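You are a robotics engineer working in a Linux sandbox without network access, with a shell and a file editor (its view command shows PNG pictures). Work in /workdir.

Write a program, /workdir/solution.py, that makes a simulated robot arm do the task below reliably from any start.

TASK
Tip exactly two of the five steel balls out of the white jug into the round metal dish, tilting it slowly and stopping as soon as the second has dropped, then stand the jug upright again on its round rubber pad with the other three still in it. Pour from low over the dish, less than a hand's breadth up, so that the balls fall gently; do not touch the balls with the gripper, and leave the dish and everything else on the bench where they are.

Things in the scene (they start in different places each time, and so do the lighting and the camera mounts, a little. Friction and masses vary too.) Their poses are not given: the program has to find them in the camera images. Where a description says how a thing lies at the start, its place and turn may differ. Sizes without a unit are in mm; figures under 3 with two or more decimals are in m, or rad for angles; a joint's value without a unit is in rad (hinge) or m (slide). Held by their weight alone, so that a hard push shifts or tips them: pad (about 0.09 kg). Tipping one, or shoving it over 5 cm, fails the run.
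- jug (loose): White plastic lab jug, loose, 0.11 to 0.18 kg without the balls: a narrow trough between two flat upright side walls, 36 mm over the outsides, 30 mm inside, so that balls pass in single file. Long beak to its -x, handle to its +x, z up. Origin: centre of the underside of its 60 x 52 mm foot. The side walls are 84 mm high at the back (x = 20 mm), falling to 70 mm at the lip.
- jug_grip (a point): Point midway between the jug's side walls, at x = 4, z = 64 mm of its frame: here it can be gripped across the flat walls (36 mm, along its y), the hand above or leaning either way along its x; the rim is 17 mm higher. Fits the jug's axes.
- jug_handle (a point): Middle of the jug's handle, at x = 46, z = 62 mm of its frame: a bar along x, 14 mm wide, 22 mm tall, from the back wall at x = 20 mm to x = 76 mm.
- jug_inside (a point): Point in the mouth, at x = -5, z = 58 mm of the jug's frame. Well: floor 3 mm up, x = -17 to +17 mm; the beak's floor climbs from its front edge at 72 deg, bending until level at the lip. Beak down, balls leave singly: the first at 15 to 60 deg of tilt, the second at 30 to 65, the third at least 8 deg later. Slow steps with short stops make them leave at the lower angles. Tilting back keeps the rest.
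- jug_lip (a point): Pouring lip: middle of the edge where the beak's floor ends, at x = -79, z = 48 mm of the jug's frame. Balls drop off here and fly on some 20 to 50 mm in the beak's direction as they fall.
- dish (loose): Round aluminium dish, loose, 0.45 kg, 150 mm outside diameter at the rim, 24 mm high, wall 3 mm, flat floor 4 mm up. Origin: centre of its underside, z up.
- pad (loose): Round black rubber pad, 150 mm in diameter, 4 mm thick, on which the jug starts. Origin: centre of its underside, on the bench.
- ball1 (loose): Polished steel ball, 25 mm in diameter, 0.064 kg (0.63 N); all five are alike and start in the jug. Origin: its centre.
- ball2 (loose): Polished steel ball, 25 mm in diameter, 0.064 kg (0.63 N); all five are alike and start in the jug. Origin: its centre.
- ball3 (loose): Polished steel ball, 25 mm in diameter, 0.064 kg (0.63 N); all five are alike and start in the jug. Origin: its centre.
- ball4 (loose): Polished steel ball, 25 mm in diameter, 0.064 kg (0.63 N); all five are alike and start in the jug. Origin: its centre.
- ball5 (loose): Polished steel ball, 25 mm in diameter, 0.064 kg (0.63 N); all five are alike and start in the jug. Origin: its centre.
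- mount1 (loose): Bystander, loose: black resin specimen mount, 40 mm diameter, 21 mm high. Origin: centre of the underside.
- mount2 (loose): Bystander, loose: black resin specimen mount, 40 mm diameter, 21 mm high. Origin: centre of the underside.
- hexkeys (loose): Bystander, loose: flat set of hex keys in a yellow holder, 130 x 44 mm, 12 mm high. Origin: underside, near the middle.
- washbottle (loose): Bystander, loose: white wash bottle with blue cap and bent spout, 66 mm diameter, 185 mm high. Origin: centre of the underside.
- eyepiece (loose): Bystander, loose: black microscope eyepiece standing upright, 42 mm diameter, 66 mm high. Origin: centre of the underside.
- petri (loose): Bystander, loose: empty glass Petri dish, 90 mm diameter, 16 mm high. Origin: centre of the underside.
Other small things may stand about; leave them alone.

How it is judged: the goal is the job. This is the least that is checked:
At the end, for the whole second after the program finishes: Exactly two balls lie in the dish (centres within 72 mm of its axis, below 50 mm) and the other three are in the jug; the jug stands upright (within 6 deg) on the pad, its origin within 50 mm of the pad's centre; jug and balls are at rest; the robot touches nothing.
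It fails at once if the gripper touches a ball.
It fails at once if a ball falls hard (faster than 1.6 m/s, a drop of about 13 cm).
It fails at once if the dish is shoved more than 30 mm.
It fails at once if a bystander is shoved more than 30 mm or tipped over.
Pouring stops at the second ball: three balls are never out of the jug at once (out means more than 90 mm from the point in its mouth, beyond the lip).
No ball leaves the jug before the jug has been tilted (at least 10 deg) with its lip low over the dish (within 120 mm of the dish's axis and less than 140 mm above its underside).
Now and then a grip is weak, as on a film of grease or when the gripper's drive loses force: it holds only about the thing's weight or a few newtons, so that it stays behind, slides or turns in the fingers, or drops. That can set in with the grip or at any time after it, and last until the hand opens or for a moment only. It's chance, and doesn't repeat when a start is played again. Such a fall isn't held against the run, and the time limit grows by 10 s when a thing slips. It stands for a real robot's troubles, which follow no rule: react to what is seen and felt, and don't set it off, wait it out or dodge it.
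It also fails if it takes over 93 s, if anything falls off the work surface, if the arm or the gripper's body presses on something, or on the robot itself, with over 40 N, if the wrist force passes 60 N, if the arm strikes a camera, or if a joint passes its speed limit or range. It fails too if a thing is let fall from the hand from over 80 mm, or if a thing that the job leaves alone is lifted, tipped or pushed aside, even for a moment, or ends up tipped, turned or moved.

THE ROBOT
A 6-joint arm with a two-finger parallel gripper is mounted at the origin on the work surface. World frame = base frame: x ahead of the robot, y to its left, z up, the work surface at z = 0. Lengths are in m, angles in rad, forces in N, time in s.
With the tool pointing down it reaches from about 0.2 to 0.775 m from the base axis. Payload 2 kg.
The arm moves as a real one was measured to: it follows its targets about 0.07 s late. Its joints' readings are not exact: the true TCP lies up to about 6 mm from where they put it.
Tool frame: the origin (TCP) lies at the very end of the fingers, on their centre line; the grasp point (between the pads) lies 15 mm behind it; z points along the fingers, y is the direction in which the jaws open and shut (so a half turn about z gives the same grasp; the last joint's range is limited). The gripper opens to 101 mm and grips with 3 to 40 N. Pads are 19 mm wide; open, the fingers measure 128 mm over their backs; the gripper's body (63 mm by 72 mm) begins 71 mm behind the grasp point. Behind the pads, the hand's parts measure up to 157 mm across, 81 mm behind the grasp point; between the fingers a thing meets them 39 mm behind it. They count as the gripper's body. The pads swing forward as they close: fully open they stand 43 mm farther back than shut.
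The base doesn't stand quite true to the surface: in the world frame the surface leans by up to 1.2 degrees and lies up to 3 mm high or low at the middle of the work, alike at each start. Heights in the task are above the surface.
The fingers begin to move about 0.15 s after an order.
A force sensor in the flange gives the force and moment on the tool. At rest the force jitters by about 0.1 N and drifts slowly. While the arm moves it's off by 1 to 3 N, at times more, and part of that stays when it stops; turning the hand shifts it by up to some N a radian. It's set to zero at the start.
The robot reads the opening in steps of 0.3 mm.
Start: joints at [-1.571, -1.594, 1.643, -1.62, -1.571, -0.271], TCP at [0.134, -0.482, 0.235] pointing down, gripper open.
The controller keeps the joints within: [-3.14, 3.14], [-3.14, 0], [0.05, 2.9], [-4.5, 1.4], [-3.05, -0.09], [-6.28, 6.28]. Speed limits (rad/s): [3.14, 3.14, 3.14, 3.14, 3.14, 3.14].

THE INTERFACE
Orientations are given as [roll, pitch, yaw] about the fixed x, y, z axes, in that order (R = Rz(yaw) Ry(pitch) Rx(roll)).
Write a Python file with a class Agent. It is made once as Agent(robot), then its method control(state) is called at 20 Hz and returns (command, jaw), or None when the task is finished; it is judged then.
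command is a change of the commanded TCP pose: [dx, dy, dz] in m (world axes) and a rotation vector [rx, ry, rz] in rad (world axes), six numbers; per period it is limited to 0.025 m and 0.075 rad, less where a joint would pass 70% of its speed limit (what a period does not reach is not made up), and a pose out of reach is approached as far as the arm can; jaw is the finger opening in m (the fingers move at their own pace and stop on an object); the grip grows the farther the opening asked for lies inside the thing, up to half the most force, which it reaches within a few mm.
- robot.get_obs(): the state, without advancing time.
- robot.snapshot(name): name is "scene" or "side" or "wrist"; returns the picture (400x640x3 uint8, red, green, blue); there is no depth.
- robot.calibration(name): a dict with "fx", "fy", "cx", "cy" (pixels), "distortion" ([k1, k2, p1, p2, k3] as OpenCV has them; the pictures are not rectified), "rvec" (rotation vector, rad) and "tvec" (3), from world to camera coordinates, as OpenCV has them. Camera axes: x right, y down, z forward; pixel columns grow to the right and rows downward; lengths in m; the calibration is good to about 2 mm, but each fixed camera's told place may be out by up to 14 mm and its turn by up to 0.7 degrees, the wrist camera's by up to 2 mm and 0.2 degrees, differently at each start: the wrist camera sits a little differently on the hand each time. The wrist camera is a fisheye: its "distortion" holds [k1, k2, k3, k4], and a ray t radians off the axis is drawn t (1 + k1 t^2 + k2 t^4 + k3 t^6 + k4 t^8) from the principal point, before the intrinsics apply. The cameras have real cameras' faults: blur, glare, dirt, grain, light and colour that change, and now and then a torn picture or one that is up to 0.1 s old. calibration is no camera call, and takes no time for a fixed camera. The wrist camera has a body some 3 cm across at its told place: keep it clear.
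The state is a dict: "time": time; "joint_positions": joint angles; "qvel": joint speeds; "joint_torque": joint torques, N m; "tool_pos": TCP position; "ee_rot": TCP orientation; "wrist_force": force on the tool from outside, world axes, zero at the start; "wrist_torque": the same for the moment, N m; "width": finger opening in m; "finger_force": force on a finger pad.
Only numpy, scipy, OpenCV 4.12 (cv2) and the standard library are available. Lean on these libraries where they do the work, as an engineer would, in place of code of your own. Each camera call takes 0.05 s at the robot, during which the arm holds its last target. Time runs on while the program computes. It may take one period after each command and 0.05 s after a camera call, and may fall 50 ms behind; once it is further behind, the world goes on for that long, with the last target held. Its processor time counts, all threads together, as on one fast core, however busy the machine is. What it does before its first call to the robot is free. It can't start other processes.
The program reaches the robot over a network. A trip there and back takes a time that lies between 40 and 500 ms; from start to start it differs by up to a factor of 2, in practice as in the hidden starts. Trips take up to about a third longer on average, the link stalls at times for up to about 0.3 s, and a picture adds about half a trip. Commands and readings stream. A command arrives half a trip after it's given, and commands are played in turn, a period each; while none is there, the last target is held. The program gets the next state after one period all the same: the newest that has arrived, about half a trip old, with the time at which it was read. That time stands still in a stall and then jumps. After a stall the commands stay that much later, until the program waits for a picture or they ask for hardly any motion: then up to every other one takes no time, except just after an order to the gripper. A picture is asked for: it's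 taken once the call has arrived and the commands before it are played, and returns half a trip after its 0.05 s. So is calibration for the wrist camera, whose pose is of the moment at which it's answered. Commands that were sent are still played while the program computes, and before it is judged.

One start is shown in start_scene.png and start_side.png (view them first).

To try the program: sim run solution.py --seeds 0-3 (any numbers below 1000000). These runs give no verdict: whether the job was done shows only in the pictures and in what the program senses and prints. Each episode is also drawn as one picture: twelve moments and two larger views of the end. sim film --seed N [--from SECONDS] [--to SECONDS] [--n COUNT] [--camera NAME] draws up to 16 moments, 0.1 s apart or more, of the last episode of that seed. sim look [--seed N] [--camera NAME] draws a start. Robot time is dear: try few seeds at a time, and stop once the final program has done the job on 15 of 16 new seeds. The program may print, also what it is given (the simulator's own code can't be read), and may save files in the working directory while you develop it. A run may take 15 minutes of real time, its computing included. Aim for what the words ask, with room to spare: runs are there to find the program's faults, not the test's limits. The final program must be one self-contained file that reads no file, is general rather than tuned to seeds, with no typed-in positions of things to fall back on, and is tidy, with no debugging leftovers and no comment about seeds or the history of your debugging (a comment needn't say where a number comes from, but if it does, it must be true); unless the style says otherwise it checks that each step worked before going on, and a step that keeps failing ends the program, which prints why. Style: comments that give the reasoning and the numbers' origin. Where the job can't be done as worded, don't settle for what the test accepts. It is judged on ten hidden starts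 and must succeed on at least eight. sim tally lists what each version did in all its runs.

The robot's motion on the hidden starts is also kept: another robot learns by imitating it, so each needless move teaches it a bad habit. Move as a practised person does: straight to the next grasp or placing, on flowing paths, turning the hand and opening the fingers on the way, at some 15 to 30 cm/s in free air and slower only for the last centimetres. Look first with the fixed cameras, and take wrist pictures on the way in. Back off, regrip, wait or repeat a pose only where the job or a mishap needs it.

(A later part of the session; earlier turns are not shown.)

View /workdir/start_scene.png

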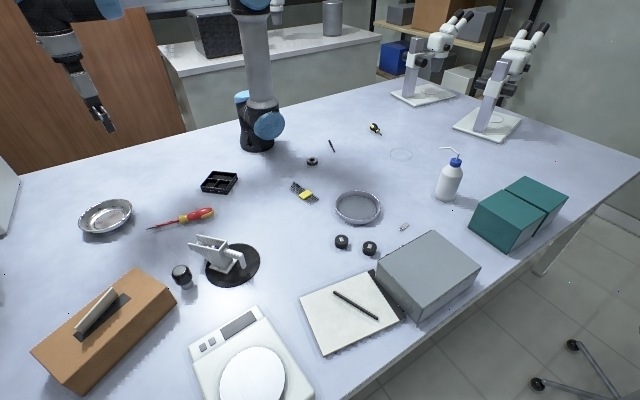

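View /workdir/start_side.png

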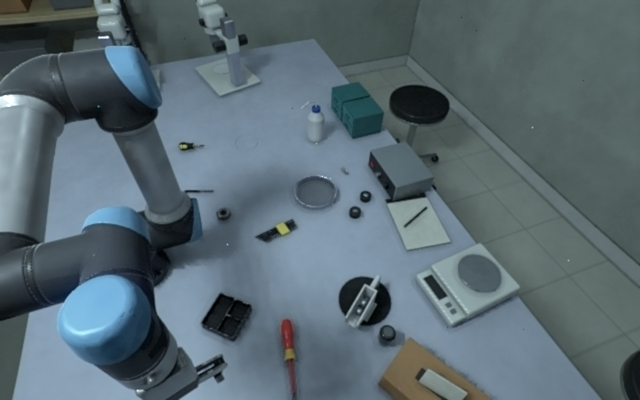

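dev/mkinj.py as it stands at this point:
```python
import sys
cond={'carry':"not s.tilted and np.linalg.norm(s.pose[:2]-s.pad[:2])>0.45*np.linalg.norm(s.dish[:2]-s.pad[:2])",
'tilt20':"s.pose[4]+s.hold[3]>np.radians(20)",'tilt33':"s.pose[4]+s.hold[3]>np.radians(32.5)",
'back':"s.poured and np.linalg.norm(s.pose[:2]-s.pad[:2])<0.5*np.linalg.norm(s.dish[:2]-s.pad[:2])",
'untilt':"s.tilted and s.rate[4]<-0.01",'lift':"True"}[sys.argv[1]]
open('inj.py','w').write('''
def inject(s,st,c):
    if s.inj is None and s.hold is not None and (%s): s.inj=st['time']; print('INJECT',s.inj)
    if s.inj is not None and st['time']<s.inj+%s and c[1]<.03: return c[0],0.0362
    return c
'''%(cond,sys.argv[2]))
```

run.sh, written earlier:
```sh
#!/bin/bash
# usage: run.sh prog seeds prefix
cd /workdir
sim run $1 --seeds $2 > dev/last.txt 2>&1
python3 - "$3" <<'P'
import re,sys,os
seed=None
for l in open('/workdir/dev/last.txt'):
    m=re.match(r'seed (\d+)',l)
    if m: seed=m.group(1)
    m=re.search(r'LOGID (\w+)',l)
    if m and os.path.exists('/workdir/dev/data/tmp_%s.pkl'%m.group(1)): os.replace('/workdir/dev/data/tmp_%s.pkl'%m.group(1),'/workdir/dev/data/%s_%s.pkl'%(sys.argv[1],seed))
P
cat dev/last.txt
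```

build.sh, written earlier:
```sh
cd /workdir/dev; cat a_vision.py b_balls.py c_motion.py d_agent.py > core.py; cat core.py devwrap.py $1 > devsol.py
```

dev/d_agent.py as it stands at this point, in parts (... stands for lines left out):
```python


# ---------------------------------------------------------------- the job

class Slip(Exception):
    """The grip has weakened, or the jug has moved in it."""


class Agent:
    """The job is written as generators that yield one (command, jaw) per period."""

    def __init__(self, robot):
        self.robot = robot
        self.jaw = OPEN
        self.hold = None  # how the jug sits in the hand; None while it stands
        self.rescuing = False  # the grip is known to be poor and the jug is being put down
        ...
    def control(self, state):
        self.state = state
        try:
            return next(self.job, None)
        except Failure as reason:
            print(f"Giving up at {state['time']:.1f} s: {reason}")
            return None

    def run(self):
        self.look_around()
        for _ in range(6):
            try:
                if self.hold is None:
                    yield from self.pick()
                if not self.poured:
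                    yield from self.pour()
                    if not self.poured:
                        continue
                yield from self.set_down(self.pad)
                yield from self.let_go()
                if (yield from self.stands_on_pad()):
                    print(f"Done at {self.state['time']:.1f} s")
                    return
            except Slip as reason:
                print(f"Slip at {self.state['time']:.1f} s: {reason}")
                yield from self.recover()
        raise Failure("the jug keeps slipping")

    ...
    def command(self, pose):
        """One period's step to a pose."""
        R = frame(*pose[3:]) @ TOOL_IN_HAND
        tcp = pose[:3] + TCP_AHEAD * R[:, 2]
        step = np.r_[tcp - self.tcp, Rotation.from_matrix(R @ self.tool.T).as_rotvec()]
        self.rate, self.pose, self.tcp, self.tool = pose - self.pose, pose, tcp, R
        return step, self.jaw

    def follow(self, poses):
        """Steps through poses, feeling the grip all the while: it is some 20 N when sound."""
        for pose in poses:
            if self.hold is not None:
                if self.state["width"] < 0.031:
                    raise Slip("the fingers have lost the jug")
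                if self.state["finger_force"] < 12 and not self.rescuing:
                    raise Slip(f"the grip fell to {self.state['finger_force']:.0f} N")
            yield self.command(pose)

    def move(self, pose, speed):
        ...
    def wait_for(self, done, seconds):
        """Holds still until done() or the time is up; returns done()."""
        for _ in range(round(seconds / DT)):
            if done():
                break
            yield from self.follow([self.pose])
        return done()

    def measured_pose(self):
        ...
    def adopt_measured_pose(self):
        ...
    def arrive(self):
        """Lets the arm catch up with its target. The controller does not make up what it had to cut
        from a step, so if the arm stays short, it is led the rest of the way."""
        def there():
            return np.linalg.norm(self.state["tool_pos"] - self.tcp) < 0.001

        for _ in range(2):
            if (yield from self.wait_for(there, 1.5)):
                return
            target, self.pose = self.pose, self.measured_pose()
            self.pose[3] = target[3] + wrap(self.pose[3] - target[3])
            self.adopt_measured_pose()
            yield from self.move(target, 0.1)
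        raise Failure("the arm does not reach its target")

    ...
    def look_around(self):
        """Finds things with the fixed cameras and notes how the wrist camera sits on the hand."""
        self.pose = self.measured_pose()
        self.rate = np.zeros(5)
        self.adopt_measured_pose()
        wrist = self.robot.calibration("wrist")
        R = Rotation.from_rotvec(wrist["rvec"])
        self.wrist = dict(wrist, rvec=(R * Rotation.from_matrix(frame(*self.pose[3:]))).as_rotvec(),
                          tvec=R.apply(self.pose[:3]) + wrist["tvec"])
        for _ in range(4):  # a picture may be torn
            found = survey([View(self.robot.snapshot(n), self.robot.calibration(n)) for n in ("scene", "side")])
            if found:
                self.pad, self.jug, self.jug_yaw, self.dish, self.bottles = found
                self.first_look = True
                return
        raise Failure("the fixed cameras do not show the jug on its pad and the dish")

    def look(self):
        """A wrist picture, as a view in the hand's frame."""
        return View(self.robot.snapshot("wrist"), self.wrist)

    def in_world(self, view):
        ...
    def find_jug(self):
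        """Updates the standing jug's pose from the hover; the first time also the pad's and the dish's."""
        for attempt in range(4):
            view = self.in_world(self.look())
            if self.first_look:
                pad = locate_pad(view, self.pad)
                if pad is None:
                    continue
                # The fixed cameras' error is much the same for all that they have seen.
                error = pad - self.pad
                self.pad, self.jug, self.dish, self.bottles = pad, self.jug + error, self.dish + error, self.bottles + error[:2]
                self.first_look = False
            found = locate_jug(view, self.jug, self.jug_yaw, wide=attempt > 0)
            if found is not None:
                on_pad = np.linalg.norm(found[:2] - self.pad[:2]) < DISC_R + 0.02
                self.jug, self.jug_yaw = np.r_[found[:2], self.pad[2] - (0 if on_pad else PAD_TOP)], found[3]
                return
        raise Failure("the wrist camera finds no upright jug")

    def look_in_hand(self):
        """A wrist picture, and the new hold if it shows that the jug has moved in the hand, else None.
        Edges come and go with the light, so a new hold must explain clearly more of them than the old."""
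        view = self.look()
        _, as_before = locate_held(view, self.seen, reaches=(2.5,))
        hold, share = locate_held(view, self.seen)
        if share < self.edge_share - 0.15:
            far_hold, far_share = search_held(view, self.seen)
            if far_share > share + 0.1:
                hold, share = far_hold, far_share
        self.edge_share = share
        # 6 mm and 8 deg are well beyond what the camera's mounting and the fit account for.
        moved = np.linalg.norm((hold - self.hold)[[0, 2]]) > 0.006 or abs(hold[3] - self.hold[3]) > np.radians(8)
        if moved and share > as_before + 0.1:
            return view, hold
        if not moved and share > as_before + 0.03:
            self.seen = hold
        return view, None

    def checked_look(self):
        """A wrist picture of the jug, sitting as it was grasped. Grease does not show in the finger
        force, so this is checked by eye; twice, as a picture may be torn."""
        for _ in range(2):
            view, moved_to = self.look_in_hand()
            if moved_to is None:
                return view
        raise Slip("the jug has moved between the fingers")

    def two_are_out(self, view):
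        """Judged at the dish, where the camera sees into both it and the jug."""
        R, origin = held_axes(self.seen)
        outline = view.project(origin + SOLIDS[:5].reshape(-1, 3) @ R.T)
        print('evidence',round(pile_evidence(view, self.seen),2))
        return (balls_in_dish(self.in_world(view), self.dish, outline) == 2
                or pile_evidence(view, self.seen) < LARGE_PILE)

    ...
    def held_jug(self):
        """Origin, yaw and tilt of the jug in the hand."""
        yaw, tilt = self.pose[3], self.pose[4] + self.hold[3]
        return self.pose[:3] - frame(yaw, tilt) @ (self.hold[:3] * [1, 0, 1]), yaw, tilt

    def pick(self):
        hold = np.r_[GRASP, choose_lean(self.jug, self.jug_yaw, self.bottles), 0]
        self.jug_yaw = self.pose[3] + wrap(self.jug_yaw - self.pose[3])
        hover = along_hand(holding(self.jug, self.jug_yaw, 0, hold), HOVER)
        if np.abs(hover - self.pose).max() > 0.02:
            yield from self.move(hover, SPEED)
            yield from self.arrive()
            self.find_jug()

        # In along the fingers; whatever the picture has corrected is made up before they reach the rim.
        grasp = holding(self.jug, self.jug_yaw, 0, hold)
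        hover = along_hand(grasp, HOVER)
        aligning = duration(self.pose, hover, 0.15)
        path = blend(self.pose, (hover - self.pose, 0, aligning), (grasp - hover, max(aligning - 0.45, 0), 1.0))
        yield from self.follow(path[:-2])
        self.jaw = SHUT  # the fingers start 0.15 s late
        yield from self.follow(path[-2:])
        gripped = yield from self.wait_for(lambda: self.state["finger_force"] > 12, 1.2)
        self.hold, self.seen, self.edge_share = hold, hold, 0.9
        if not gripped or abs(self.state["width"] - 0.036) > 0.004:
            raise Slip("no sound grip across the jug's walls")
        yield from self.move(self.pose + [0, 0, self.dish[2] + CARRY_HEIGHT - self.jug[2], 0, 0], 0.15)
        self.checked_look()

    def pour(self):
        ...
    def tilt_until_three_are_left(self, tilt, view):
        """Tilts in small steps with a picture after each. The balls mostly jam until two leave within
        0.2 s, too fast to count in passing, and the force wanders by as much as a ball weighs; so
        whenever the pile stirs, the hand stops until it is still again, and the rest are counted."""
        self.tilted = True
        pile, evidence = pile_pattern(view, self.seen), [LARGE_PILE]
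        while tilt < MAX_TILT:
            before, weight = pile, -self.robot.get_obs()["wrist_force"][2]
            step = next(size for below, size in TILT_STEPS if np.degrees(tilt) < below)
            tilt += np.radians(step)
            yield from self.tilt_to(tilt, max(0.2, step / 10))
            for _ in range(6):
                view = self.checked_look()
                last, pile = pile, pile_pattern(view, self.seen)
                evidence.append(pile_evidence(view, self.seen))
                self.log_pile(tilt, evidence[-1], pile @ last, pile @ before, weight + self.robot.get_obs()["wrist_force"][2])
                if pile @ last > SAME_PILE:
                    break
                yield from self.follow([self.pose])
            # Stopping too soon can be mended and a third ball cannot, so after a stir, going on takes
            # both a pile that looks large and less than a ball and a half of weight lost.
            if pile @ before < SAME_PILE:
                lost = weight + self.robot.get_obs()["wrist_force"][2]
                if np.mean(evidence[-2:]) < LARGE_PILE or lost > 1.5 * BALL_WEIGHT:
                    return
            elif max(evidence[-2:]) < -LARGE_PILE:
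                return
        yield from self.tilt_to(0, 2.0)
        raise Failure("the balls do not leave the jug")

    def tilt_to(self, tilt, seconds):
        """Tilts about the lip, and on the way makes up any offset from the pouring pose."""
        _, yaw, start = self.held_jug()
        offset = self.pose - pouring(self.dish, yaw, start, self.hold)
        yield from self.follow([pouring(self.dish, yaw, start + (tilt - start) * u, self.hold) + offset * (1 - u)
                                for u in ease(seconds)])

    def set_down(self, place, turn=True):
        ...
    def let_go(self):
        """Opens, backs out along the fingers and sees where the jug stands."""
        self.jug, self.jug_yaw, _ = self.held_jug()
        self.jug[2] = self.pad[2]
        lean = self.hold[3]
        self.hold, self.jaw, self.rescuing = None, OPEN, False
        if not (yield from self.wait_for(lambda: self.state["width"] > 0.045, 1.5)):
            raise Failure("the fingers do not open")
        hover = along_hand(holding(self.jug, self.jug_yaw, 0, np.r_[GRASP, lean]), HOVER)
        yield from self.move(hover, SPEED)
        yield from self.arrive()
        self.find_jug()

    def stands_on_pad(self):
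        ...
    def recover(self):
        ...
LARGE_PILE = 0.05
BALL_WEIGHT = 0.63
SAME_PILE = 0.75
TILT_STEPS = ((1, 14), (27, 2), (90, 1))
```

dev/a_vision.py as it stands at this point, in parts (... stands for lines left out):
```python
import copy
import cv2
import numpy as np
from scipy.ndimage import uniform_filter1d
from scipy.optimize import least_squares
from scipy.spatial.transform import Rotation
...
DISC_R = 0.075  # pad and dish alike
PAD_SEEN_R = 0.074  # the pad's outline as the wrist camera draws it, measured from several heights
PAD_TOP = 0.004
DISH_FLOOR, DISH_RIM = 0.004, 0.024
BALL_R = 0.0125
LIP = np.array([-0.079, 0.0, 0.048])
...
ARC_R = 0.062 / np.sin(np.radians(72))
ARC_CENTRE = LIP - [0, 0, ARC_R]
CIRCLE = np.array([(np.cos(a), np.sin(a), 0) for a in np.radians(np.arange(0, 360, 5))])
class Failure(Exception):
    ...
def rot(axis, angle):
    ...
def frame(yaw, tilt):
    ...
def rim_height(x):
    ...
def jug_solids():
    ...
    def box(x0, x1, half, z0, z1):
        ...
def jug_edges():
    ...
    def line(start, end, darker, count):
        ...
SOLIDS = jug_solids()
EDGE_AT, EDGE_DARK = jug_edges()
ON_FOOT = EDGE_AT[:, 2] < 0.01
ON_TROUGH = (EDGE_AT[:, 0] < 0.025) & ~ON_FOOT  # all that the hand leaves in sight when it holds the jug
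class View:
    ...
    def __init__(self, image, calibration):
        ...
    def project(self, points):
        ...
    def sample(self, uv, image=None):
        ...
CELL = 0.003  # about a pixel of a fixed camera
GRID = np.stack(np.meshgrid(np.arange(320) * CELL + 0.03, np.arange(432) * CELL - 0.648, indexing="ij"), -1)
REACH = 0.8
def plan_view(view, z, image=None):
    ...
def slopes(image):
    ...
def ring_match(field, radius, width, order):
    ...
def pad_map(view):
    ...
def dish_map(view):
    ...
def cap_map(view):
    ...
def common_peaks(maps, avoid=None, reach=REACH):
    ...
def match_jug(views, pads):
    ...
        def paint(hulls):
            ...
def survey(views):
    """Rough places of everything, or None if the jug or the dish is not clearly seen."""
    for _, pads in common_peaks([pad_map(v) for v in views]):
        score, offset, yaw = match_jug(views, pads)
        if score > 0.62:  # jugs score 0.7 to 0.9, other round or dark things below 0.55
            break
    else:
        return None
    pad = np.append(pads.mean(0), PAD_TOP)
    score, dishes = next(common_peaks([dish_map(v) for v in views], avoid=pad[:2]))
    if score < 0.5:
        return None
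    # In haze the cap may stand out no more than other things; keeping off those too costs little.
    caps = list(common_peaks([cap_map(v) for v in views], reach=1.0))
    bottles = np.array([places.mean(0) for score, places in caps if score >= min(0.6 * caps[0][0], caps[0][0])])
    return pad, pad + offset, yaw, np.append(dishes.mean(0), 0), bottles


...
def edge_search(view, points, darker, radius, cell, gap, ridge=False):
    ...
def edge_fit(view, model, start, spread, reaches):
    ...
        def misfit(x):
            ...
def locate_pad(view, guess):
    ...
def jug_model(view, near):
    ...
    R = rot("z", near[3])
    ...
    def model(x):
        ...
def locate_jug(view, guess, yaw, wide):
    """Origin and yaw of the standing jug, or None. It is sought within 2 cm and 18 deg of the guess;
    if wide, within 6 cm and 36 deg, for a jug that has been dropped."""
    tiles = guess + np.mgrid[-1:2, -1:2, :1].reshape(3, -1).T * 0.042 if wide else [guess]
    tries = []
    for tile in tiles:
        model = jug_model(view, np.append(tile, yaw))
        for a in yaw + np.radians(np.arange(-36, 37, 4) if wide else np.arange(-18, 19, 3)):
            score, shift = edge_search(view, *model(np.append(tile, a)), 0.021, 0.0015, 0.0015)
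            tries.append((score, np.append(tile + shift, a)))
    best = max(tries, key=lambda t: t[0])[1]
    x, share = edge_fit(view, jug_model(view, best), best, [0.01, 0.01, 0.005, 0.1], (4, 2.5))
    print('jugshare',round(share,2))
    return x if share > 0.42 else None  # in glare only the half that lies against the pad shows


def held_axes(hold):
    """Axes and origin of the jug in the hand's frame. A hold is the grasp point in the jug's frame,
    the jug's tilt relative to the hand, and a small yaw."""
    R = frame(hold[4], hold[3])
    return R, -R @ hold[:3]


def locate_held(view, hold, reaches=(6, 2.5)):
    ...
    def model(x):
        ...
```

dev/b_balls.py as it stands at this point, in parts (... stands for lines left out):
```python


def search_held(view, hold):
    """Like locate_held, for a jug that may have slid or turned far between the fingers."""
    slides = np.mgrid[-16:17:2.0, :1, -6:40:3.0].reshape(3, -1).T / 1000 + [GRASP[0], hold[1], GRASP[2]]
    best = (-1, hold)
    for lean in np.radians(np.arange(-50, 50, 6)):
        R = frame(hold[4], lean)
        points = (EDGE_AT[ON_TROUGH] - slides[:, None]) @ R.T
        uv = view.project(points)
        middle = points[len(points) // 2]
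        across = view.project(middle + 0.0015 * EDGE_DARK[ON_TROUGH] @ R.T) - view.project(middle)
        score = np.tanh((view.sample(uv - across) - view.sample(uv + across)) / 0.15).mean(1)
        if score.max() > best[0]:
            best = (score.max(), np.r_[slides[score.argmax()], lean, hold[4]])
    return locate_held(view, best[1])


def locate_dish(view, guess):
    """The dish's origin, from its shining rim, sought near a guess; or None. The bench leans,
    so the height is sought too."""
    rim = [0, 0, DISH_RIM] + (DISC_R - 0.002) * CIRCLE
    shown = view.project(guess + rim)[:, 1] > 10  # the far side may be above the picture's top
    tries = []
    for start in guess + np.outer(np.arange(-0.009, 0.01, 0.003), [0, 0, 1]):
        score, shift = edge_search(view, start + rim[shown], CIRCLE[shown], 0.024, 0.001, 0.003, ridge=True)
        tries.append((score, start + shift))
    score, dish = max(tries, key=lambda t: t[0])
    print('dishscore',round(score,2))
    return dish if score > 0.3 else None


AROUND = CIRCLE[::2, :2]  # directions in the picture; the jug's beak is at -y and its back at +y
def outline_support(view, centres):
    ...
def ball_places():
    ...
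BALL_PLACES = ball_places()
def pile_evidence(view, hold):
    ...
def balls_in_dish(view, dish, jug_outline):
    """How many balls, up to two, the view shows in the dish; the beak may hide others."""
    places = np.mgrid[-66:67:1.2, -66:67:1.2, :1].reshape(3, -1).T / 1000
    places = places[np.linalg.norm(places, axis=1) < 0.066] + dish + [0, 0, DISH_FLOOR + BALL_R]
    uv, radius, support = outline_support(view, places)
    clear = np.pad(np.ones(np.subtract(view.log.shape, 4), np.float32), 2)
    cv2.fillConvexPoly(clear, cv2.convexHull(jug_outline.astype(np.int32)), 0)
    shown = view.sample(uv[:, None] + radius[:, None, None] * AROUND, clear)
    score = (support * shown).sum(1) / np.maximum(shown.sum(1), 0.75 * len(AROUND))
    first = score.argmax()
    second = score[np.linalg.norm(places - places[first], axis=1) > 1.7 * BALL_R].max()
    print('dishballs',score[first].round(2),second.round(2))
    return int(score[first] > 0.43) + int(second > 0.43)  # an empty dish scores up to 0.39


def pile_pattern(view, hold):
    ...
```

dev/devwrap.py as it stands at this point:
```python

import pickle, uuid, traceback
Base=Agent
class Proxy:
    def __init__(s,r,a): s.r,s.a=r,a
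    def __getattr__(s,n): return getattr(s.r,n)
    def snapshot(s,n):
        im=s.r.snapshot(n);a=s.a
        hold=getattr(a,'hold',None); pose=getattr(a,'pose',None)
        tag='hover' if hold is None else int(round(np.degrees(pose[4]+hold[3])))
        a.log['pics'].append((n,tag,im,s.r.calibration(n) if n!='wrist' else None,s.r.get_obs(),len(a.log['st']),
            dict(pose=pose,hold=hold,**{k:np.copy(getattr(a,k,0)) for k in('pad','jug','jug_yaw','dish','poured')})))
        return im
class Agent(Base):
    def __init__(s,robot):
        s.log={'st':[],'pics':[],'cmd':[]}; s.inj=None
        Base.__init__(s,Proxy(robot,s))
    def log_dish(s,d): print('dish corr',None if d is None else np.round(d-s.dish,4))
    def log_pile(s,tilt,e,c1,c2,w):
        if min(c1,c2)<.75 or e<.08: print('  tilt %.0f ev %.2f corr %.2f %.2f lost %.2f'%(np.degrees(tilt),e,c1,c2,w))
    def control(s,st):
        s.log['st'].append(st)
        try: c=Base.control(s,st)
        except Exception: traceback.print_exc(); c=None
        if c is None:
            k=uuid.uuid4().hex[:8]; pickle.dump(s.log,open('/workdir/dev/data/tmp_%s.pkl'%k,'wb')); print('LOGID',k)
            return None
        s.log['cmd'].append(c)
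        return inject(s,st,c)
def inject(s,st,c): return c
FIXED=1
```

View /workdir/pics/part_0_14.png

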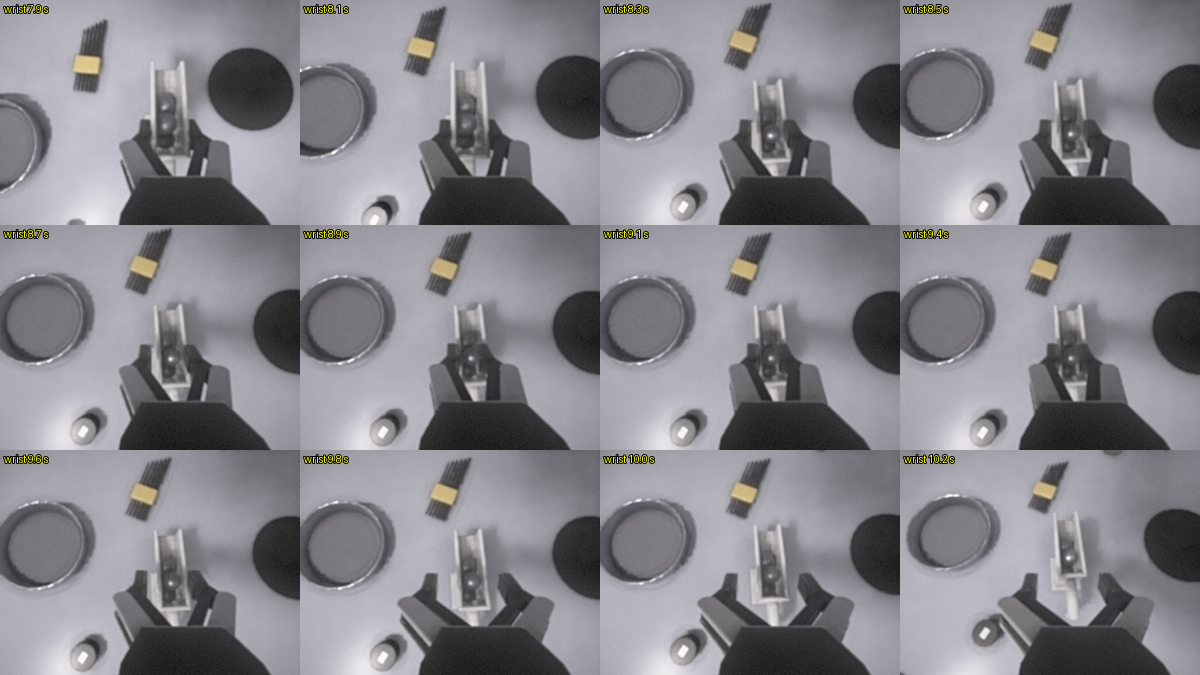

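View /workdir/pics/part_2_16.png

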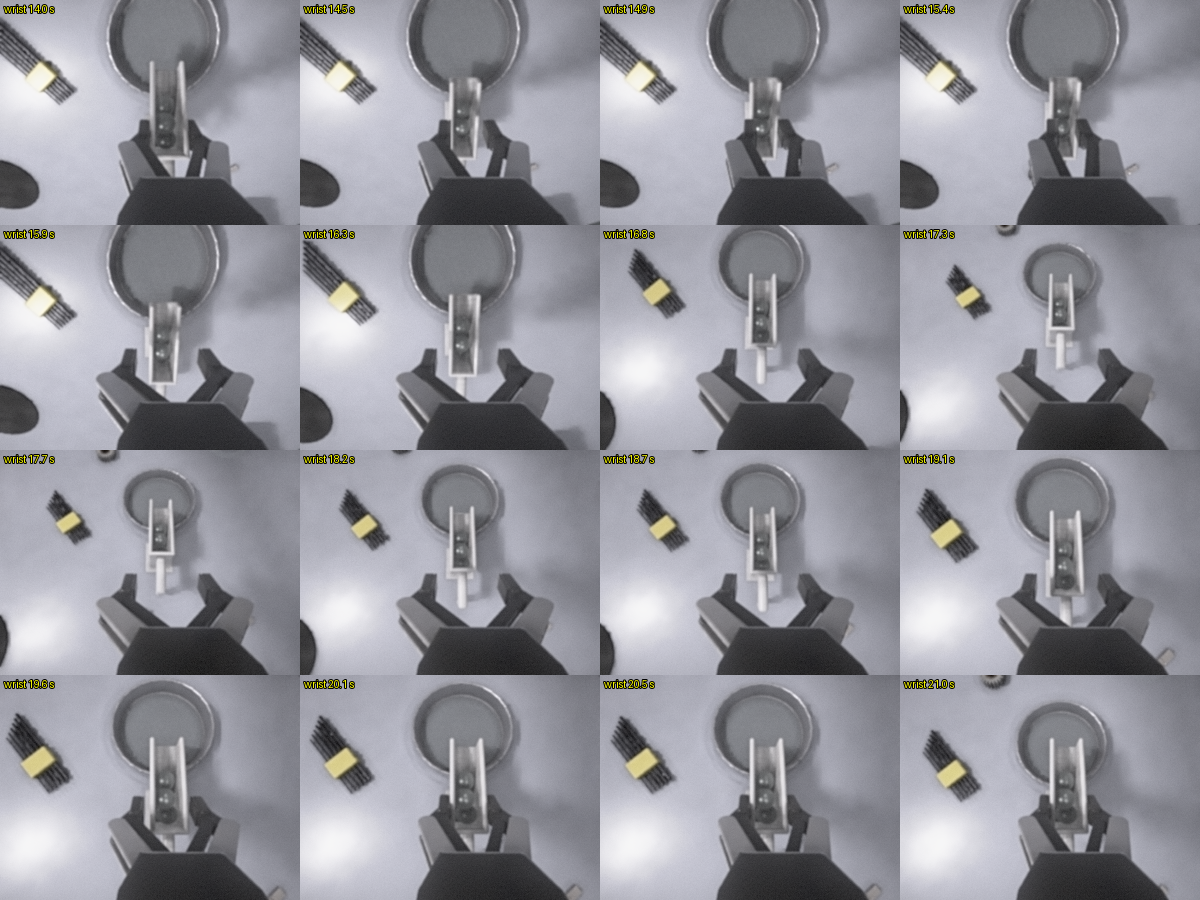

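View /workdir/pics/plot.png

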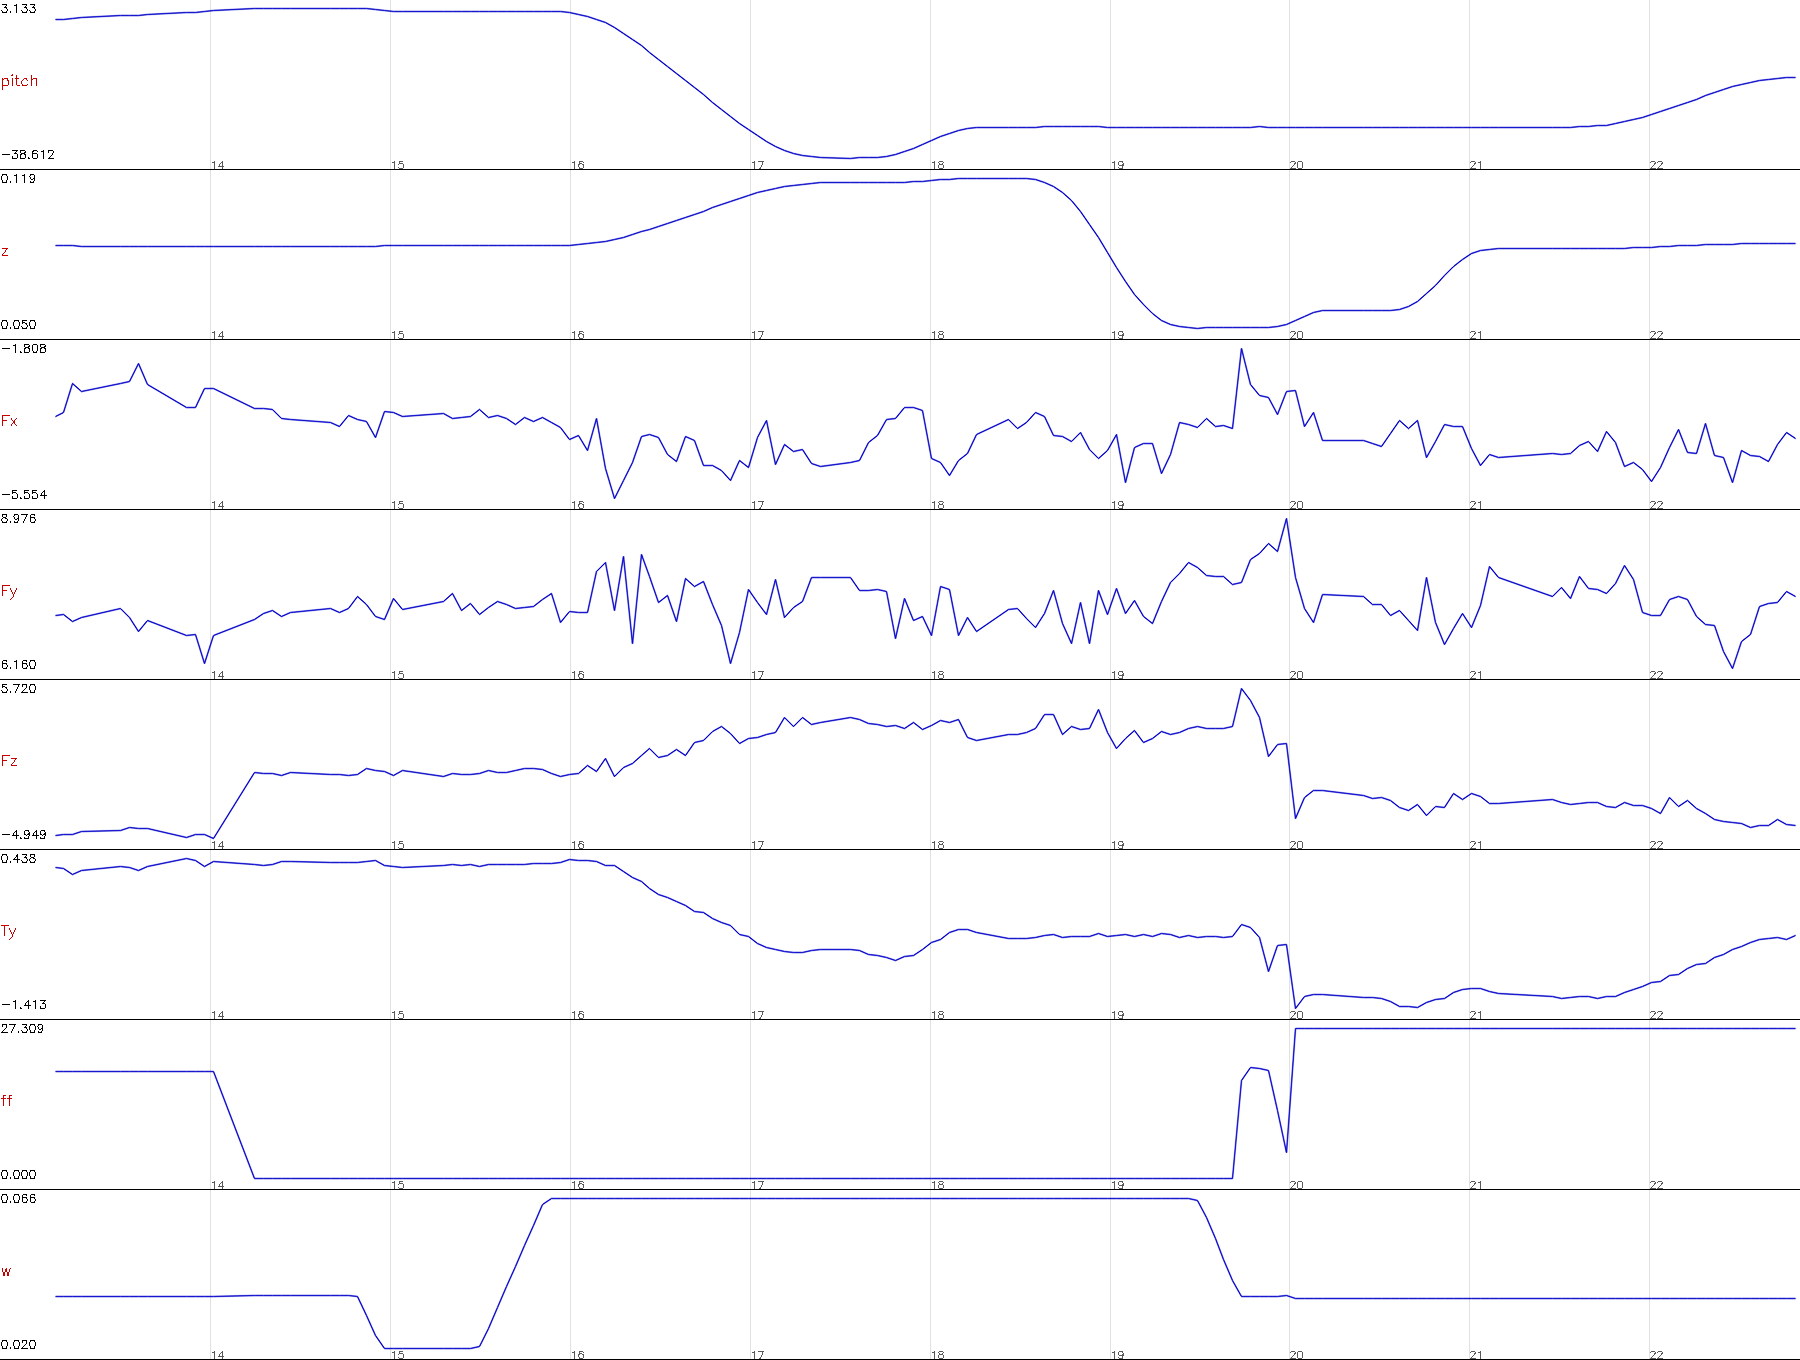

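```bash
cd /workdir/dev; cat > d_agent.py <<'E'


# ---------------------------------------------------------------- the job

# (up to this tilt, step) in deg. No ball leaves before 15 deg and the second not before 30; from
# there on, steps of 1 deg use little of the 8 deg that part the second ball from the third.
TILT_STEPS = ((1, 14), (27, 2), (180, 1))
LARGE_PILE = 0.05  # pile_evidence was 0.06 to 0.3 in pictures of five balls, and at most 0.02 of three
SAME_PILE = 0.75  # a still pile's patterns correlate by 0.8 or more from step to step
BALL_WEIGHT = 0.63
SOUND_GRIP = 12  # N; a sound grip reads about 20, a weak one 7 or less
LOST_WIDTH = 0.031  # the jug is 36 mm wide
ON_PAD = 0.035  # from the pad's centre: the whole foot is then on it


class Slip(Exception):
    """The grip has weakened, or the jug has moved in it."""


class Agent:
    """The job is written as generators that yield one (command, jaw) per period."""

    def __init__(self, robot):
        self.robot = robot
        self.jaw = OPEN
        self.hold = None  # how the jug was grasped; None while it stands free
        self.seen = None  # the same as the wrist camera sees it, with the error of its mounting
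        self.edge_share = 0  # how much of the held jug's edges the last picture showed
        self.rescuing = False  # the grip is known to be poor and the jug is being put down
        self.refined = self.tilted = self.poured = False
        self.job = self.run()

    def control(self, state):
        self.state = state
        try:
            return next(self.job, None)
        except Failure as reason:
            print(f"Giving up at {state['time']:.1f} s: {reason}")
            return None

    def run(self):
        self.look_around()
        for _ in range(8):
            try:
                if self.hold is None:
                    yield from self.pick()
                if not self.poured:
                    yield from self.pour()
                if self.poured:
                    yield from self.set_down(self.pad, choose_placing_yaw(self.pad, self.pose[3], self.hold, self.bottles))
                    yield from self.let_go(mishap=False)
            except Slip as reason:
                print(f"Slip at {self.state['time']:.1f} s: {reason}")
                yield from self.recover()
            if self.poured and self.hold is None and np.linalg.norm(self.jug - self.pad) < ON_PAD:
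                print(f"Done at {self.state['time']:.1f} s: the jug stands on its pad")
                return
        raise Failure("too many slips or fresh starts")

    # ---- moving

    def command(self, pose):
        """One period's step to a pose."""
        tool = frame(*pose[3:]) @ TOOL_IN_HAND
        tcp = pose[:3] + TCP_AHEAD * tool[:, 2]
        step = np.r_[tcp - self.tcp, Rotation.from_matrix(tool @ self.tool.T).as_rotvec()]
        self.rate, self.pose, self.tcp, self.tool = pose - self.pose, pose, tcp, tool
        return step, self.jaw

    def follow(self, poses):
        """Steps through poses, feeling the grip all the while."""
        for pose in poses:
            if self.hold is not None:
                if self.has_lost_jug():
                    raise Slip("the fingers have lost the jug")
                if self.state["finger_force"] < SOUND_GRIP and not self.rescuing:
                    raise Slip(f"the grip fell to {self.state['finger_force']:.0f} N")
            yield self.command(pose)

    def has_lost_jug(self):
        return self.state["width"] < LOST_WIDTH or self.state["finger_force"] < 0.5

    def move(self, pose, speed):
        yield from self.follow(blend(self.pose, (pose - self.pose, 0, duration(self.pose, pose, speed))))

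    def brake(self):
        rate = self.rate
        for share in (0.7, 0.4, 0.15, 0):
            yield self.command(self.pose + rate * share)

    def wait_for(self, done, seconds):
        """Holds still until done() or the time is up; returns done()."""
        for _ in range(round(seconds / DT)):
            if done():
                break
            yield from self.follow([self.pose])
        return done()

    def start_from_measured_pose(self):
        self.tcp = np.array(self.state["tool_pos"])
        self.tool = Rotation.from_euler("xyz", self.state["ee_rot"]).as_matrix()
        hand = self.tool @ TOOL_IN_HAND
        self.pose = np.r_[self.tcp - TCP_AHEAD * self.tool[:, 2],
                          np.arctan2(-hand[0, 1], hand[1, 1]), np.arctan2(hand[2, 0], hand[2, 2])]

    def arrive(self):
        """Lets the arm catch up with its target. The controller does not make up what it had to cut
        from a step, so if the arm stays short, it is led the rest of the way."""
        target = self.pose
        for _ in range(3):
            if (yield from self.wait_for(lambda: np.linalg.norm(self.state["tool_pos"] - self.tcp) < 0.001, 1.5)):
                return
            self.start_from_measured_pose()
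            self.pose[3] = target[3] + wrap(self.pose[3] - target[3])
            yield from self.move(target, 0.1)
        raise Failure("the arm does not reach its target")

    # ---- looking

    def look_around(self):
        """Finds things with the fixed cameras and notes how the wrist camera sits on the hand."""
        self.start_from_measured_pose()
        wrist = self.robot.calibration("wrist")
        R = Rotation.from_rotvec(wrist["rvec"])
        self.wrist = dict(wrist, rvec=(R * Rotation.from_matrix(frame(*self.pose[3:]))).as_rotvec(),
                          tvec=R.apply(self.pose[:3]) + wrist["tvec"])
        for _ in range(4):  # a picture may be torn
            found = survey([View(self.robot.snapshot(n), self.robot.calibration(n)) for n in ("scene", "side")])
            if found:
                self.pad, self.jug, self.jug_yaw, self.dish, self.bottles = found
                return
        raise Failure("the fixed cameras do not show the dish, and the jug on its pad")

    def look(self):
        """A wrist picture, as a view in the hand's frame."""
        return View(self.robot.snapshot("wrist"), self.wrist)

    def in_world(self, view):
        """The same view in the world's frame; true once the arm has reached its target."""
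        view, hand = copy.copy(view), frame(*self.pose[3:])
        view.R, view.eye = view.R @ hand.T, self.pose[:3] + hand @ view.eye
        return view

    def find_jug(self, expected):
        """Updates the standing jug's pose from the hover, and the first time all other places too.
        In glare only the part of the jug that lies against the pad shows; that will do for a jug
        that is expected where it is found, while any other is sought more widely."""
        for attempt in range(4):
            view = self.in_world(self.look())
            pad = None if self.refined else locate_pad(view, self.pad)
            guess = self.jug if pad is None else self.jug + pad - self.pad
            found, share = locate_jug(view, guess, self.jug_yaw, wide=False)
            if share < 0.6 and not (expected and attempt > 0 and share > 0.35):
                if attempt == 0:
                    continue
                found, share = locate_jug(view, guess, self.jug_yaw, wide=True)
                if share < 0.45:
                    continue
            if not self.refined:  # the fixed cameras' error is much the same for all that they saw
                error = found[:3] - self.jug if pad is None else pad - self.pad
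                self.pad, self.dish, self.bottles = self.pad + error, self.dish + error, self.bottles + error[:2]
                self.refined = True
            self.jug, self.jug_yaw = self.ground(found[:2]), found[3]
            return
        raise Failure("the wrist camera finds no upright jug")

    def ground(self, xy):
        """The point of the pad or the bench at xy. The bench leans, so its height is taken from the
        pad and the dish, each the more the nearer it is."""
        to_pad, to_dish = (np.linalg.norm(xy - thing[:2]) for thing in (self.pad, self.dish))
        if to_pad < DISC_R:
            return np.append(xy, self.pad[2])
        return np.append(xy, np.average([self.pad[2] - PAD_TOP, self.dish[2]], weights=[to_dish, to_pad]))

    def look_in_hand(self):
        """A wrist picture, and the new hold if it shows that the jug has moved in the hand, else None.
        Edges come and go with the light, so a new hold must explain clearly more of them than the old."""
        view = self.look()
        _, as_before = locate_held(view, self.seen, reaches=(2.5,))
        hold, share = locate_held(view, self.seen)
        if share < self.edge_share - 0.15:
            far_hold, far_share = search_held(view, self.seen, self.pose[4])
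            if far_share > share + 0.1:
                hold, share = far_hold, far_share
        # 6 mm and 8 deg are well beyond what the camera's mounting and the fit account for.
        moved = np.linalg.norm((hold - self.hold)[[0, 2]]) > 0.006 or abs(hold[3] - self.hold[3]) > np.radians(8)
        if moved and share > as_before + 0.1:
            return view, hold
        if not moved and share > as_before + 0.03:
            self.seen = hold
        self.edge_share = share
        return view, None

    def checked_look(self):
        """A wrist picture of the jug, sitting as it was grasped. Grease need not show in the finger
        force, so this is checked by eye; twice if in doubt, as a picture may be torn."""
        for _ in range(2):
            view, moved_to = self.look_in_hand()
            if moved_to is None:
                return view
        raise Slip("the jug has moved between the fingers")

    def two_are_out(self, view):
        """Judged at the dish, where the camera sees into both it and the jug."""
        R, origin = held_axes(self.seen)
        beak = view.project(origin + SOLIDS[:5].reshape(-1, 3) @ R.T)
        in_dish = balls_in_dish(self.in_world(view), self.dish, beak)
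        large = pile_evidence(view, self.seen) > LARGE_PILE
        print(f"{in_dish} in sight in the dish; {'more than' if large else 'no more than'} three seen in the jug")
        return in_dish == 2 or not large

    # ---- the steps

    def held_jug(self):
        """Origin, yaw and tilt of the jug in the hand."""
        yaw, tilt = self.pose[3], self.pose[4] + self.hold[3]
        return self.pose[:3] - frame(yaw, tilt) @ self.hold[:3], yaw, tilt

    def pick(self):
        """Goes to the hover, looks, grasps the jug and lifts it to carrying height."""
        hold = np.r_[GRASP, choose_lean(self.jug, self.jug_yaw, self.bottles), 0]
        self.jug_yaw = self.pose[3] + wrap(self.jug_yaw - self.pose[3])
        if not self.refined:  # later picks begin at the hover, having just looked
            yield from self.move(along_hand(holding(self.jug, self.jug_yaw, 0, hold), HOVER), SPEED)
            yield from self.arrive()
            self.find_jug(expected=True)

        # In along the fingers; whatever the picture has corrected is made up before they reach the rim.
        grasp = holding(self.jug, self.jug_yaw, 0, hold)
        hover = along_hand(grasp, HOVER)
        aligning = duration(self.pose, hover, 0.15)
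        path = blend(self.pose, (hover - self.pose, 0, aligning), (grasp - hover, max(aligning - 0.45, 0), 1.0))
        yield from self.follow(path[:-2])
        self.jaw = SHUT  # early, as the fingers start 0.15 s late
        yield from self.follow(path[-2:])
        gripped = yield from self.wait_for(lambda: self.state["finger_force"] > SOUND_GRIP, 1.2)
        self.hold, self.seen, self.edge_share = hold, hold, 0.85
        if not gripped or abs(self.state["width"] - 0.036) > 0.004:
            raise Slip("no sound grip across the jug's walls")
        yield from self.move(self.at_carrying_height(), 0.15)
        self.checked_look()

    def at_carrying_height(self):
        """The pose that has the jug upright over where it is, ready to be carried."""
        origin, yaw, _ = self.held_jug()
        return holding(np.append(origin[:2], self.dish[2] + CARRY_HEIGHT), yaw, 0, self.hold)

    def pour(self):
        """Carries the jug to the dish, pours and rights it. Also takes up a pour that a slip broke off."""
        _, yaw, tilt = self.held_jug()
        if np.linalg.norm(pouring(self.dish, yaw, tilt, self.hold) - self.pose) > 0.01:
            yaw, tilt = choose_pouring_yaw(self.dish, self.pad, yaw, self.hold, self.bottles), 0
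            target = pouring(self.dish, yaw, 0, self.hold)
            change, seconds = target - self.pose, duration(self.pose, target, CARRY_SPEED)
            turn = change * [0, 0, 0, 1, 0]  # begun late, once the handle is clear of what stands round the pad
            yield from self.follow(blend(self.pose, (change - turn, 0, seconds), (turn, 0.2, seconds)))
        view = self.checked_look()
        if not self.tilted:
            # The fixed cameras' estimate is good to about 15 mm, which will do if the rim does not shine.
            dish = locate_dish(self.in_world(view), self.dish)
            self.dish = self.dish if dish is None else dish
        self.poured = self.tilted and self.two_are_out(view)
        if not self.poured:
            yield from self.tilt_until_three_are_left(tilt, view)
        if self.held_jug()[2] > 0.01:
            yield from self.tilt_to(0, 1.4)
            self.poured = self.two_are_out(self.checked_look())

    def tilt_until_three_are_left(self, tilt, view):
        """Tilts in small steps with a picture after each. The balls mostly jam until two leave within
        0.2 s, too fast to count in passing, and the force wanders by most of a ball's weight; so
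        whenever the pile stirs, the hand stops until it is still again, and the rest are counted."""
        self.tilted = True
        pile, evidence = pile_pattern(view, self.seen), [LARGE_PILE]
        while tilt < MAX_TILT:
            before, force = pile, self.robot.get_obs()["wrist_force"][2]
            step = next(size for limit, size in TILT_STEPS if np.degrees(tilt) < limit)
            tilt += np.radians(step)
            yield from self.tilt_to(tilt, max(0.2, step / 10))
            for _ in range(6):
                view = self.checked_look()
                last, pile = pile, pile_pattern(view, self.seen)
                evidence.append(pile_evidence(view, self.seen))
                if pile @ last > SAME_PILE:
                    break
                yield from self.follow([self.pose])
            # Stopping too soon can be mended and a third ball cannot, so after a stir, going on takes
            # both a pile that looks large and less than a ball and a half of weight lost.
            if pile @ before < SAME_PILE:
                lost = self.robot.get_obs()["wrist_force"][2] - force
                if np.mean(evidence[-2:]) < LARGE_PILE or lost > 1.5 * BALL_WEIGHT:
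                    return
            elif max(evidence[-2:]) < -LARGE_PILE:
                return
        yield from self.tilt_to(0, 2.0)
        yield from self.set_down(self.pad, self.pose[3])
        yield from self.let_go(mishap=False)
        raise Failure("two balls were not seen to leave, though the jug was tilted all the way")

    def tilt_to(self, tilt, seconds):
        """Tilts about the lip, and on the way makes up any offset from the pouring pose."""
        _, yaw, start = self.held_jug()
        offset = self.pose - pouring(self.dish, yaw, start, self.hold)
        yield from self.follow([pouring(self.dish, yaw, start + (tilt - start) * u, self.hold) + offset * (1 - u)
                                for u in ease(seconds)])

    def set_down(self, place, yaw):
        """Carries the jug to a place and lowers it until it is felt to stand."""
        above = holding(place + [0, 0, 0.004], yaw, 0, self.hold)
        down = (above - self.pose) * [0, 0, 1, 0, 0]
        seconds = duration(self.pose, above - down, CARRY_SPEED)
        path = blend(self.pose, (above - down - self.pose, 0, seconds), (down, max(seconds - 0.35, 0), 0.8))
        # The contact is stiff (some 15 N/mm) and is felt 0.15 s late, so the last 4 mm, and up to 4 more,
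        # go at 6 mm/s and never more than 2 mm ahead of the readings, should the link stall.
        creep = above - np.outer(np.arange(1, 28), [0, 0, 0.0003, 0, 0])
        in_air = []
        for pose in np.vstack([path, creep]):
            if pose[2] < above[2] - 1e-6:
                yield from self.wait_for(lambda: self.state["tool_pos"][2] - self.tcp[2] < 0.002, 0.5)
            force = self.state["wrist_force"][2]
            if pose[2] > above[2] + 0.003 or not in_air:
                in_air.append(force)
            elif force - np.median(in_air[-6:]) > 4:  # more than the sensor wanders, about the jug's weight
                yield from self.follow([self.pose + [0, 0, self.state["tool_pos"][2] - self.tcp[2], 0, 0]])
                return
            yield from self.follow([pose])

    def let_go(self, mishap):
        """Opens, backs out to the hover and sees where the jug stands."""
        origin, self.jug_yaw, _ = self.held_jug()
        self.jug = self.ground(origin[:2])
        lean = choose_lean(self.jug, self.jug_yaw, self.bottles) if mishap else self.hold[3]
        self.hold, self.jaw, self.rescuing = None, OPEN, False
        if not (yield from self.wait_for(lambda: self.state["width"] > 0.045, 1.5)):
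            raise Failure("the fingers do not open")
        yield from self.move(along_hand(holding(self.jug, self.jug_yaw, 0, np.r_[GRASP, lean]), HOVER), SPEED)
        yield from self.arrive()
        self.find_jug(expected=not mishap)

    def recover(self):
        """Stops, sees what has become of the jug, and leaves it either soundly held or standing free.
        A jug that falls from carrying height mostly lands upright beneath the hand."""
        self.rescuing = True
        yield from self.brake()
        try:
            self.edge_share = 1  # makes the look search widely
            hold = None if self.has_lost_jug() else self.look_in_hand()[1]
            yield from self.follow([self.pose])
            if hold is None and self.state["finger_force"] > SOUND_GRIP and self.state["width"] < 0.04:
                self.rescuing = False  # it was over in a moment, and the jug has not moved
                if not self.tilted or self.held_jug()[0][2] < self.dish[2] + CARRY_HEIGHT - 0.005:
                    yield from self.move(self.at_carrying_height(), 0.15)
                return
            if hold is not None:
                self.hold = hold * [1, 0, 1, 1, 0]
            origin, yaw, tilt = self.held_jug()
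            below = self.ground(origin[:2])
            if origin[2] - 0.03 * abs(np.sin(tilt)) > below[2] + 0.003:  # the foot's lower edge is in the air
                if np.linalg.norm(below - self.pad) > ON_PAD:
                    below = self.pad  # the one place that is known to be clear
                    yield from self.move(self.at_carrying_height(), CARRY_SPEED)
                yield from self.set_down(below, yaw)
        except Slip:
            yield from self.brake()
        yield from self.let_go(mishap=True)
E
python3 - <<'E'
s=open('a_vision.py').read()
s=s.replace('''"""Origin and yaw of the standing jug, or None. It is sought within 2 cm and 18 deg of the guess;
    if wide, within 6 cm and 36 deg, for a jug that has been dropped."""''','''"""The standing jug's (x, y, z, yaw) and the share of its edges found. It is sought within 2 cm
    and 18 deg of the guess; if wide, within 6 cm and 36 deg."""''')
a=s.index("    x, share = edge_fit(view, jug_model(view, best)");b=s.index('def held_axes')
s=s[:a]+"    return edge_fit(view, jug_model(view, best), best, [0.01, 0.01, 0.005, 0.1], (4, 2.5))\n\n\n"+s[b:]
s=s.replace("score >= min(0.6 * caps[0][0], caps[0][0])","score >= caps[0][0] - 0.4 * abs(caps[0][0])")
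s='''"""Pours exactly two of five balls from the jug into the dish and stands the jug back on its pad.

1. The fixed cameras find the pad, the jug on it, the dish and the wash bottle, to about 15 mm.
2. A wrist picture on the way in refines the jug's pose, and the hand grasps it across its walls
   with the camera on the beak's side, where it looks into the trough.
3. Low over the dish the jug is tilted in small steps until the camera sees three balls left in it.
4. The jug is righted, the count is checked, and it is set down on the pad by feel.
A weak grip is felt in the finger force or seen in the picture; the jug is then put down, or found
where it fell, and grasped afresh.
"""
'''+s
open('a_vision.py','w').write(s)
s=open('b_balls.py').read()
a=s.index('def search_held');b=s.index('        R = frame(hold[4], lean)')
s=s[:a]+'''def search_held(view, hold, pitch):
    """Like locate_held, for a jug that may have slid far between the fingers of a hand at this
    pitch, or have swung from its tilt towards hanging upright."""
    slides = np.mgrid[-16:17:2.0, :1, -6:40:3.0].reshape(3, -1).T / 1000 + [GRASP[0], hold[1], GRASP[2]]
    best = (-1, hold)
    for lean in np.arange(-pitch - 0.2, max(hold[3], -pitch) + 0.21, 0.1):
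'''+s[b:]
s=s.replace("    print('dishscore',round(score,2))\n","").replace("    print('dishballs',score[first].round(2),second.round(2))\n","")
open('b_balls.py','w').write(s)
s=open('devwrap.py').read()
a=s.index('    def log_dish');b=s.index('    def control')
s=s[:a]+s[b:]
s=s.replace("dict(pose=pose,hold=hold,","dict(pose=pose,hold=hold,seen=a.seen,")
s+='''
_pe=pile_evidence; EV=[]
def pile_evidence(v,h):
    e=_pe(v,h); EV.append('%d:%.2f'%(AG[0].log['pics'][-1][1],e)); return e
AG=[]
'''
s=s.replace("s.inj=None","s.inj=None; AG.append(s)").replace("print('LOGID',k)","print('LOGID',k,'ev',*EV[-26:])")
open('devwrap.py','w').write(s)
E
cat > shake.py <<'E'

_t=Base.tilt_until_three_are_left
def shaken(s,tilt,view):
    if not s.tilted:
        p=s.pose.copy()
        yield from s.move(p+[0,0,.06,0,0],.2)
        yield from s.follow(blend(s.pose,(np.array([0,0,0,0,-.6]),0,.9),(np.array([0,0,0,0,.6]),1.1,.9)))
        yield from s.move(p,.2)
        yield from s.arrive()
        view=s.checked_look()
    yield from _t(s,tilt,view)
Base.tilt_until_three_are_left=shaken
E
bash build.sh shake.py; ./run.sh dev/devsol.py 25,32,38 shake | grep -v drawn
for m in "carry 14" "tilt20 15"; do set -- $m; python3 mkinj.py $1 0.5; bash build.sh inj.py; ./run.sh dev/devsol.py $2 inj | grep -v "^1 run"; done
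```

```text
seed 25: ran (27.71 s, 0.89 s of it while the program computed)
  peaks (forces smoothed over 0.04 s; joint_speed as a share of its limit): {'wrist_N': 6.88, 'joint_speed': 0.48}
  printed:
    1 in sight in the dish; no more than three seen in the jug
    Done at 26.2 s: the jug stands on its pad
    LOGID 1ad112d6 ev 14:0.23 16:0.22 18:0.22 20:0.21 22:0.22 24:0.21 26:0.22 28:0.21 28:0.21 29:0.21 30:0.19 31:0.19 32:0.20 33:0.20 34:0.22 35:0.22 36:0.22 37:0.24 37:0.22 37:-0.07 37:-0.07 0:-0.10
seed 32: ran (31.5 s, 0.75 s of it while the program computed)
  peaks (forces smoothed over 0.04 s; joint_speed as a share of its limit): {'wrist_N': 7.67, 'joint_speed': 0.55}
  printed:
    Slip at 6.5 s: the fingers have lost the jug
    2 in sight in the dish; no more than three seen in the jug
    Done at 30.1 s: the jug stands on its pad
    LOGID 7d36dc73 ev 14:0.15 16:0.17 18:0.17 20:0.19 22:0.20 24:0.20 26:0.18 28:0.17 29:0.17 30:0.18 31:0.17 32:0.18 33:0.18 34:0.17 35:0.19 36:0.19 36:0.12 36:-0.12 36:-0.12 0:-0.23
seed 38: ran (26.71 s, 0.62 s of it while the program computed)
  peaks (forces smoothed over 0.04 s; joint_speed as a share of its limit): {'wrist_N': 9.47, 'joint_speed': 0.59}
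  printed:
    Slip at 5.7 s: the grip fell to 11 N
    2 in sight in the dish; no more than three seen in the jug
    Done at 25.2 s: the jug stands on its pad
    LOGID 83403948 ev 14:0.15 16:0.17 18:0.19 20:0.18 22:0.18 24:0.20 26:0.21 28:0.23 29:0.23 30:0.19 31:0.20 32:0.20 33:0.19 34:0.24 35:0.21 35:0.10 35:-0.18 35:-0.29 35:-0.30 0:-0.15
3 run
seed 14: ran (30.2 s, 0.85 s of it while the program computed)
  peaks (forces smoothed over 0.04 s; joint_speed as a share of its limit): {'wrist_N': 5.12, 'joint_speed': 0.59}
  printed:
    INJECT 7.8833
    Slip at 8.1 s: the grip fell to 7 N
    1 in sight in the dish; no more than three seen in the jug
    Done at 28.7 s: the jug stands on its pad
    LOGID af495402 ev 14:0.13 16:0.15 18:0.12 20:0.17 22:0.16 24:0.14 26:0.15 28:0.14 29:0.14 30:0.12 31:0.16 32:0.15 33:0.13 34:0.17 35:0.16 36:0.13 37:0.15 38:0.15 39:0.22 39:0.16 39:0.00 39:-0.01 0:-0.07
seed 14 drawn, picture: /workdir/pics/film_68_14.png
seed 15: ran (38.32 s, 1.42 s of it while the program computed)
  peaks (forces smoothed over 0.04 s; joint_speed as a share of its limit): {'wrist_N': 6.22, 'joint_speed': 0.42}
  printed:
    INJECT 12.8417
    Slip at 13.5 s: the fingers have lost the jug
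    0 in sight in the dish; more than three seen in the jug
    2 in sight in the dish; no more than three seen in the jug
    Done at 36.8 s: the jug stands on its pad
    LOGID 5781fac1 ev 22:0.11 24:0.12 26:0.12 28:0.13 29:0.13 30:0.14 31:0.13 32:0.13 33:0.13 34:0.14 35:0.13 36:0.13 37:0.15 38:0.17 39:0.15 40:0.15 41:0.17 42:0.17 43:0.16 44:0.18 45:-0.02 45:-0.11 45:-0.14 45:-0.06 45:-0.05 0:-0.04
seed 15 drawn, picture: /workdir/pics/film_69_15.png
```

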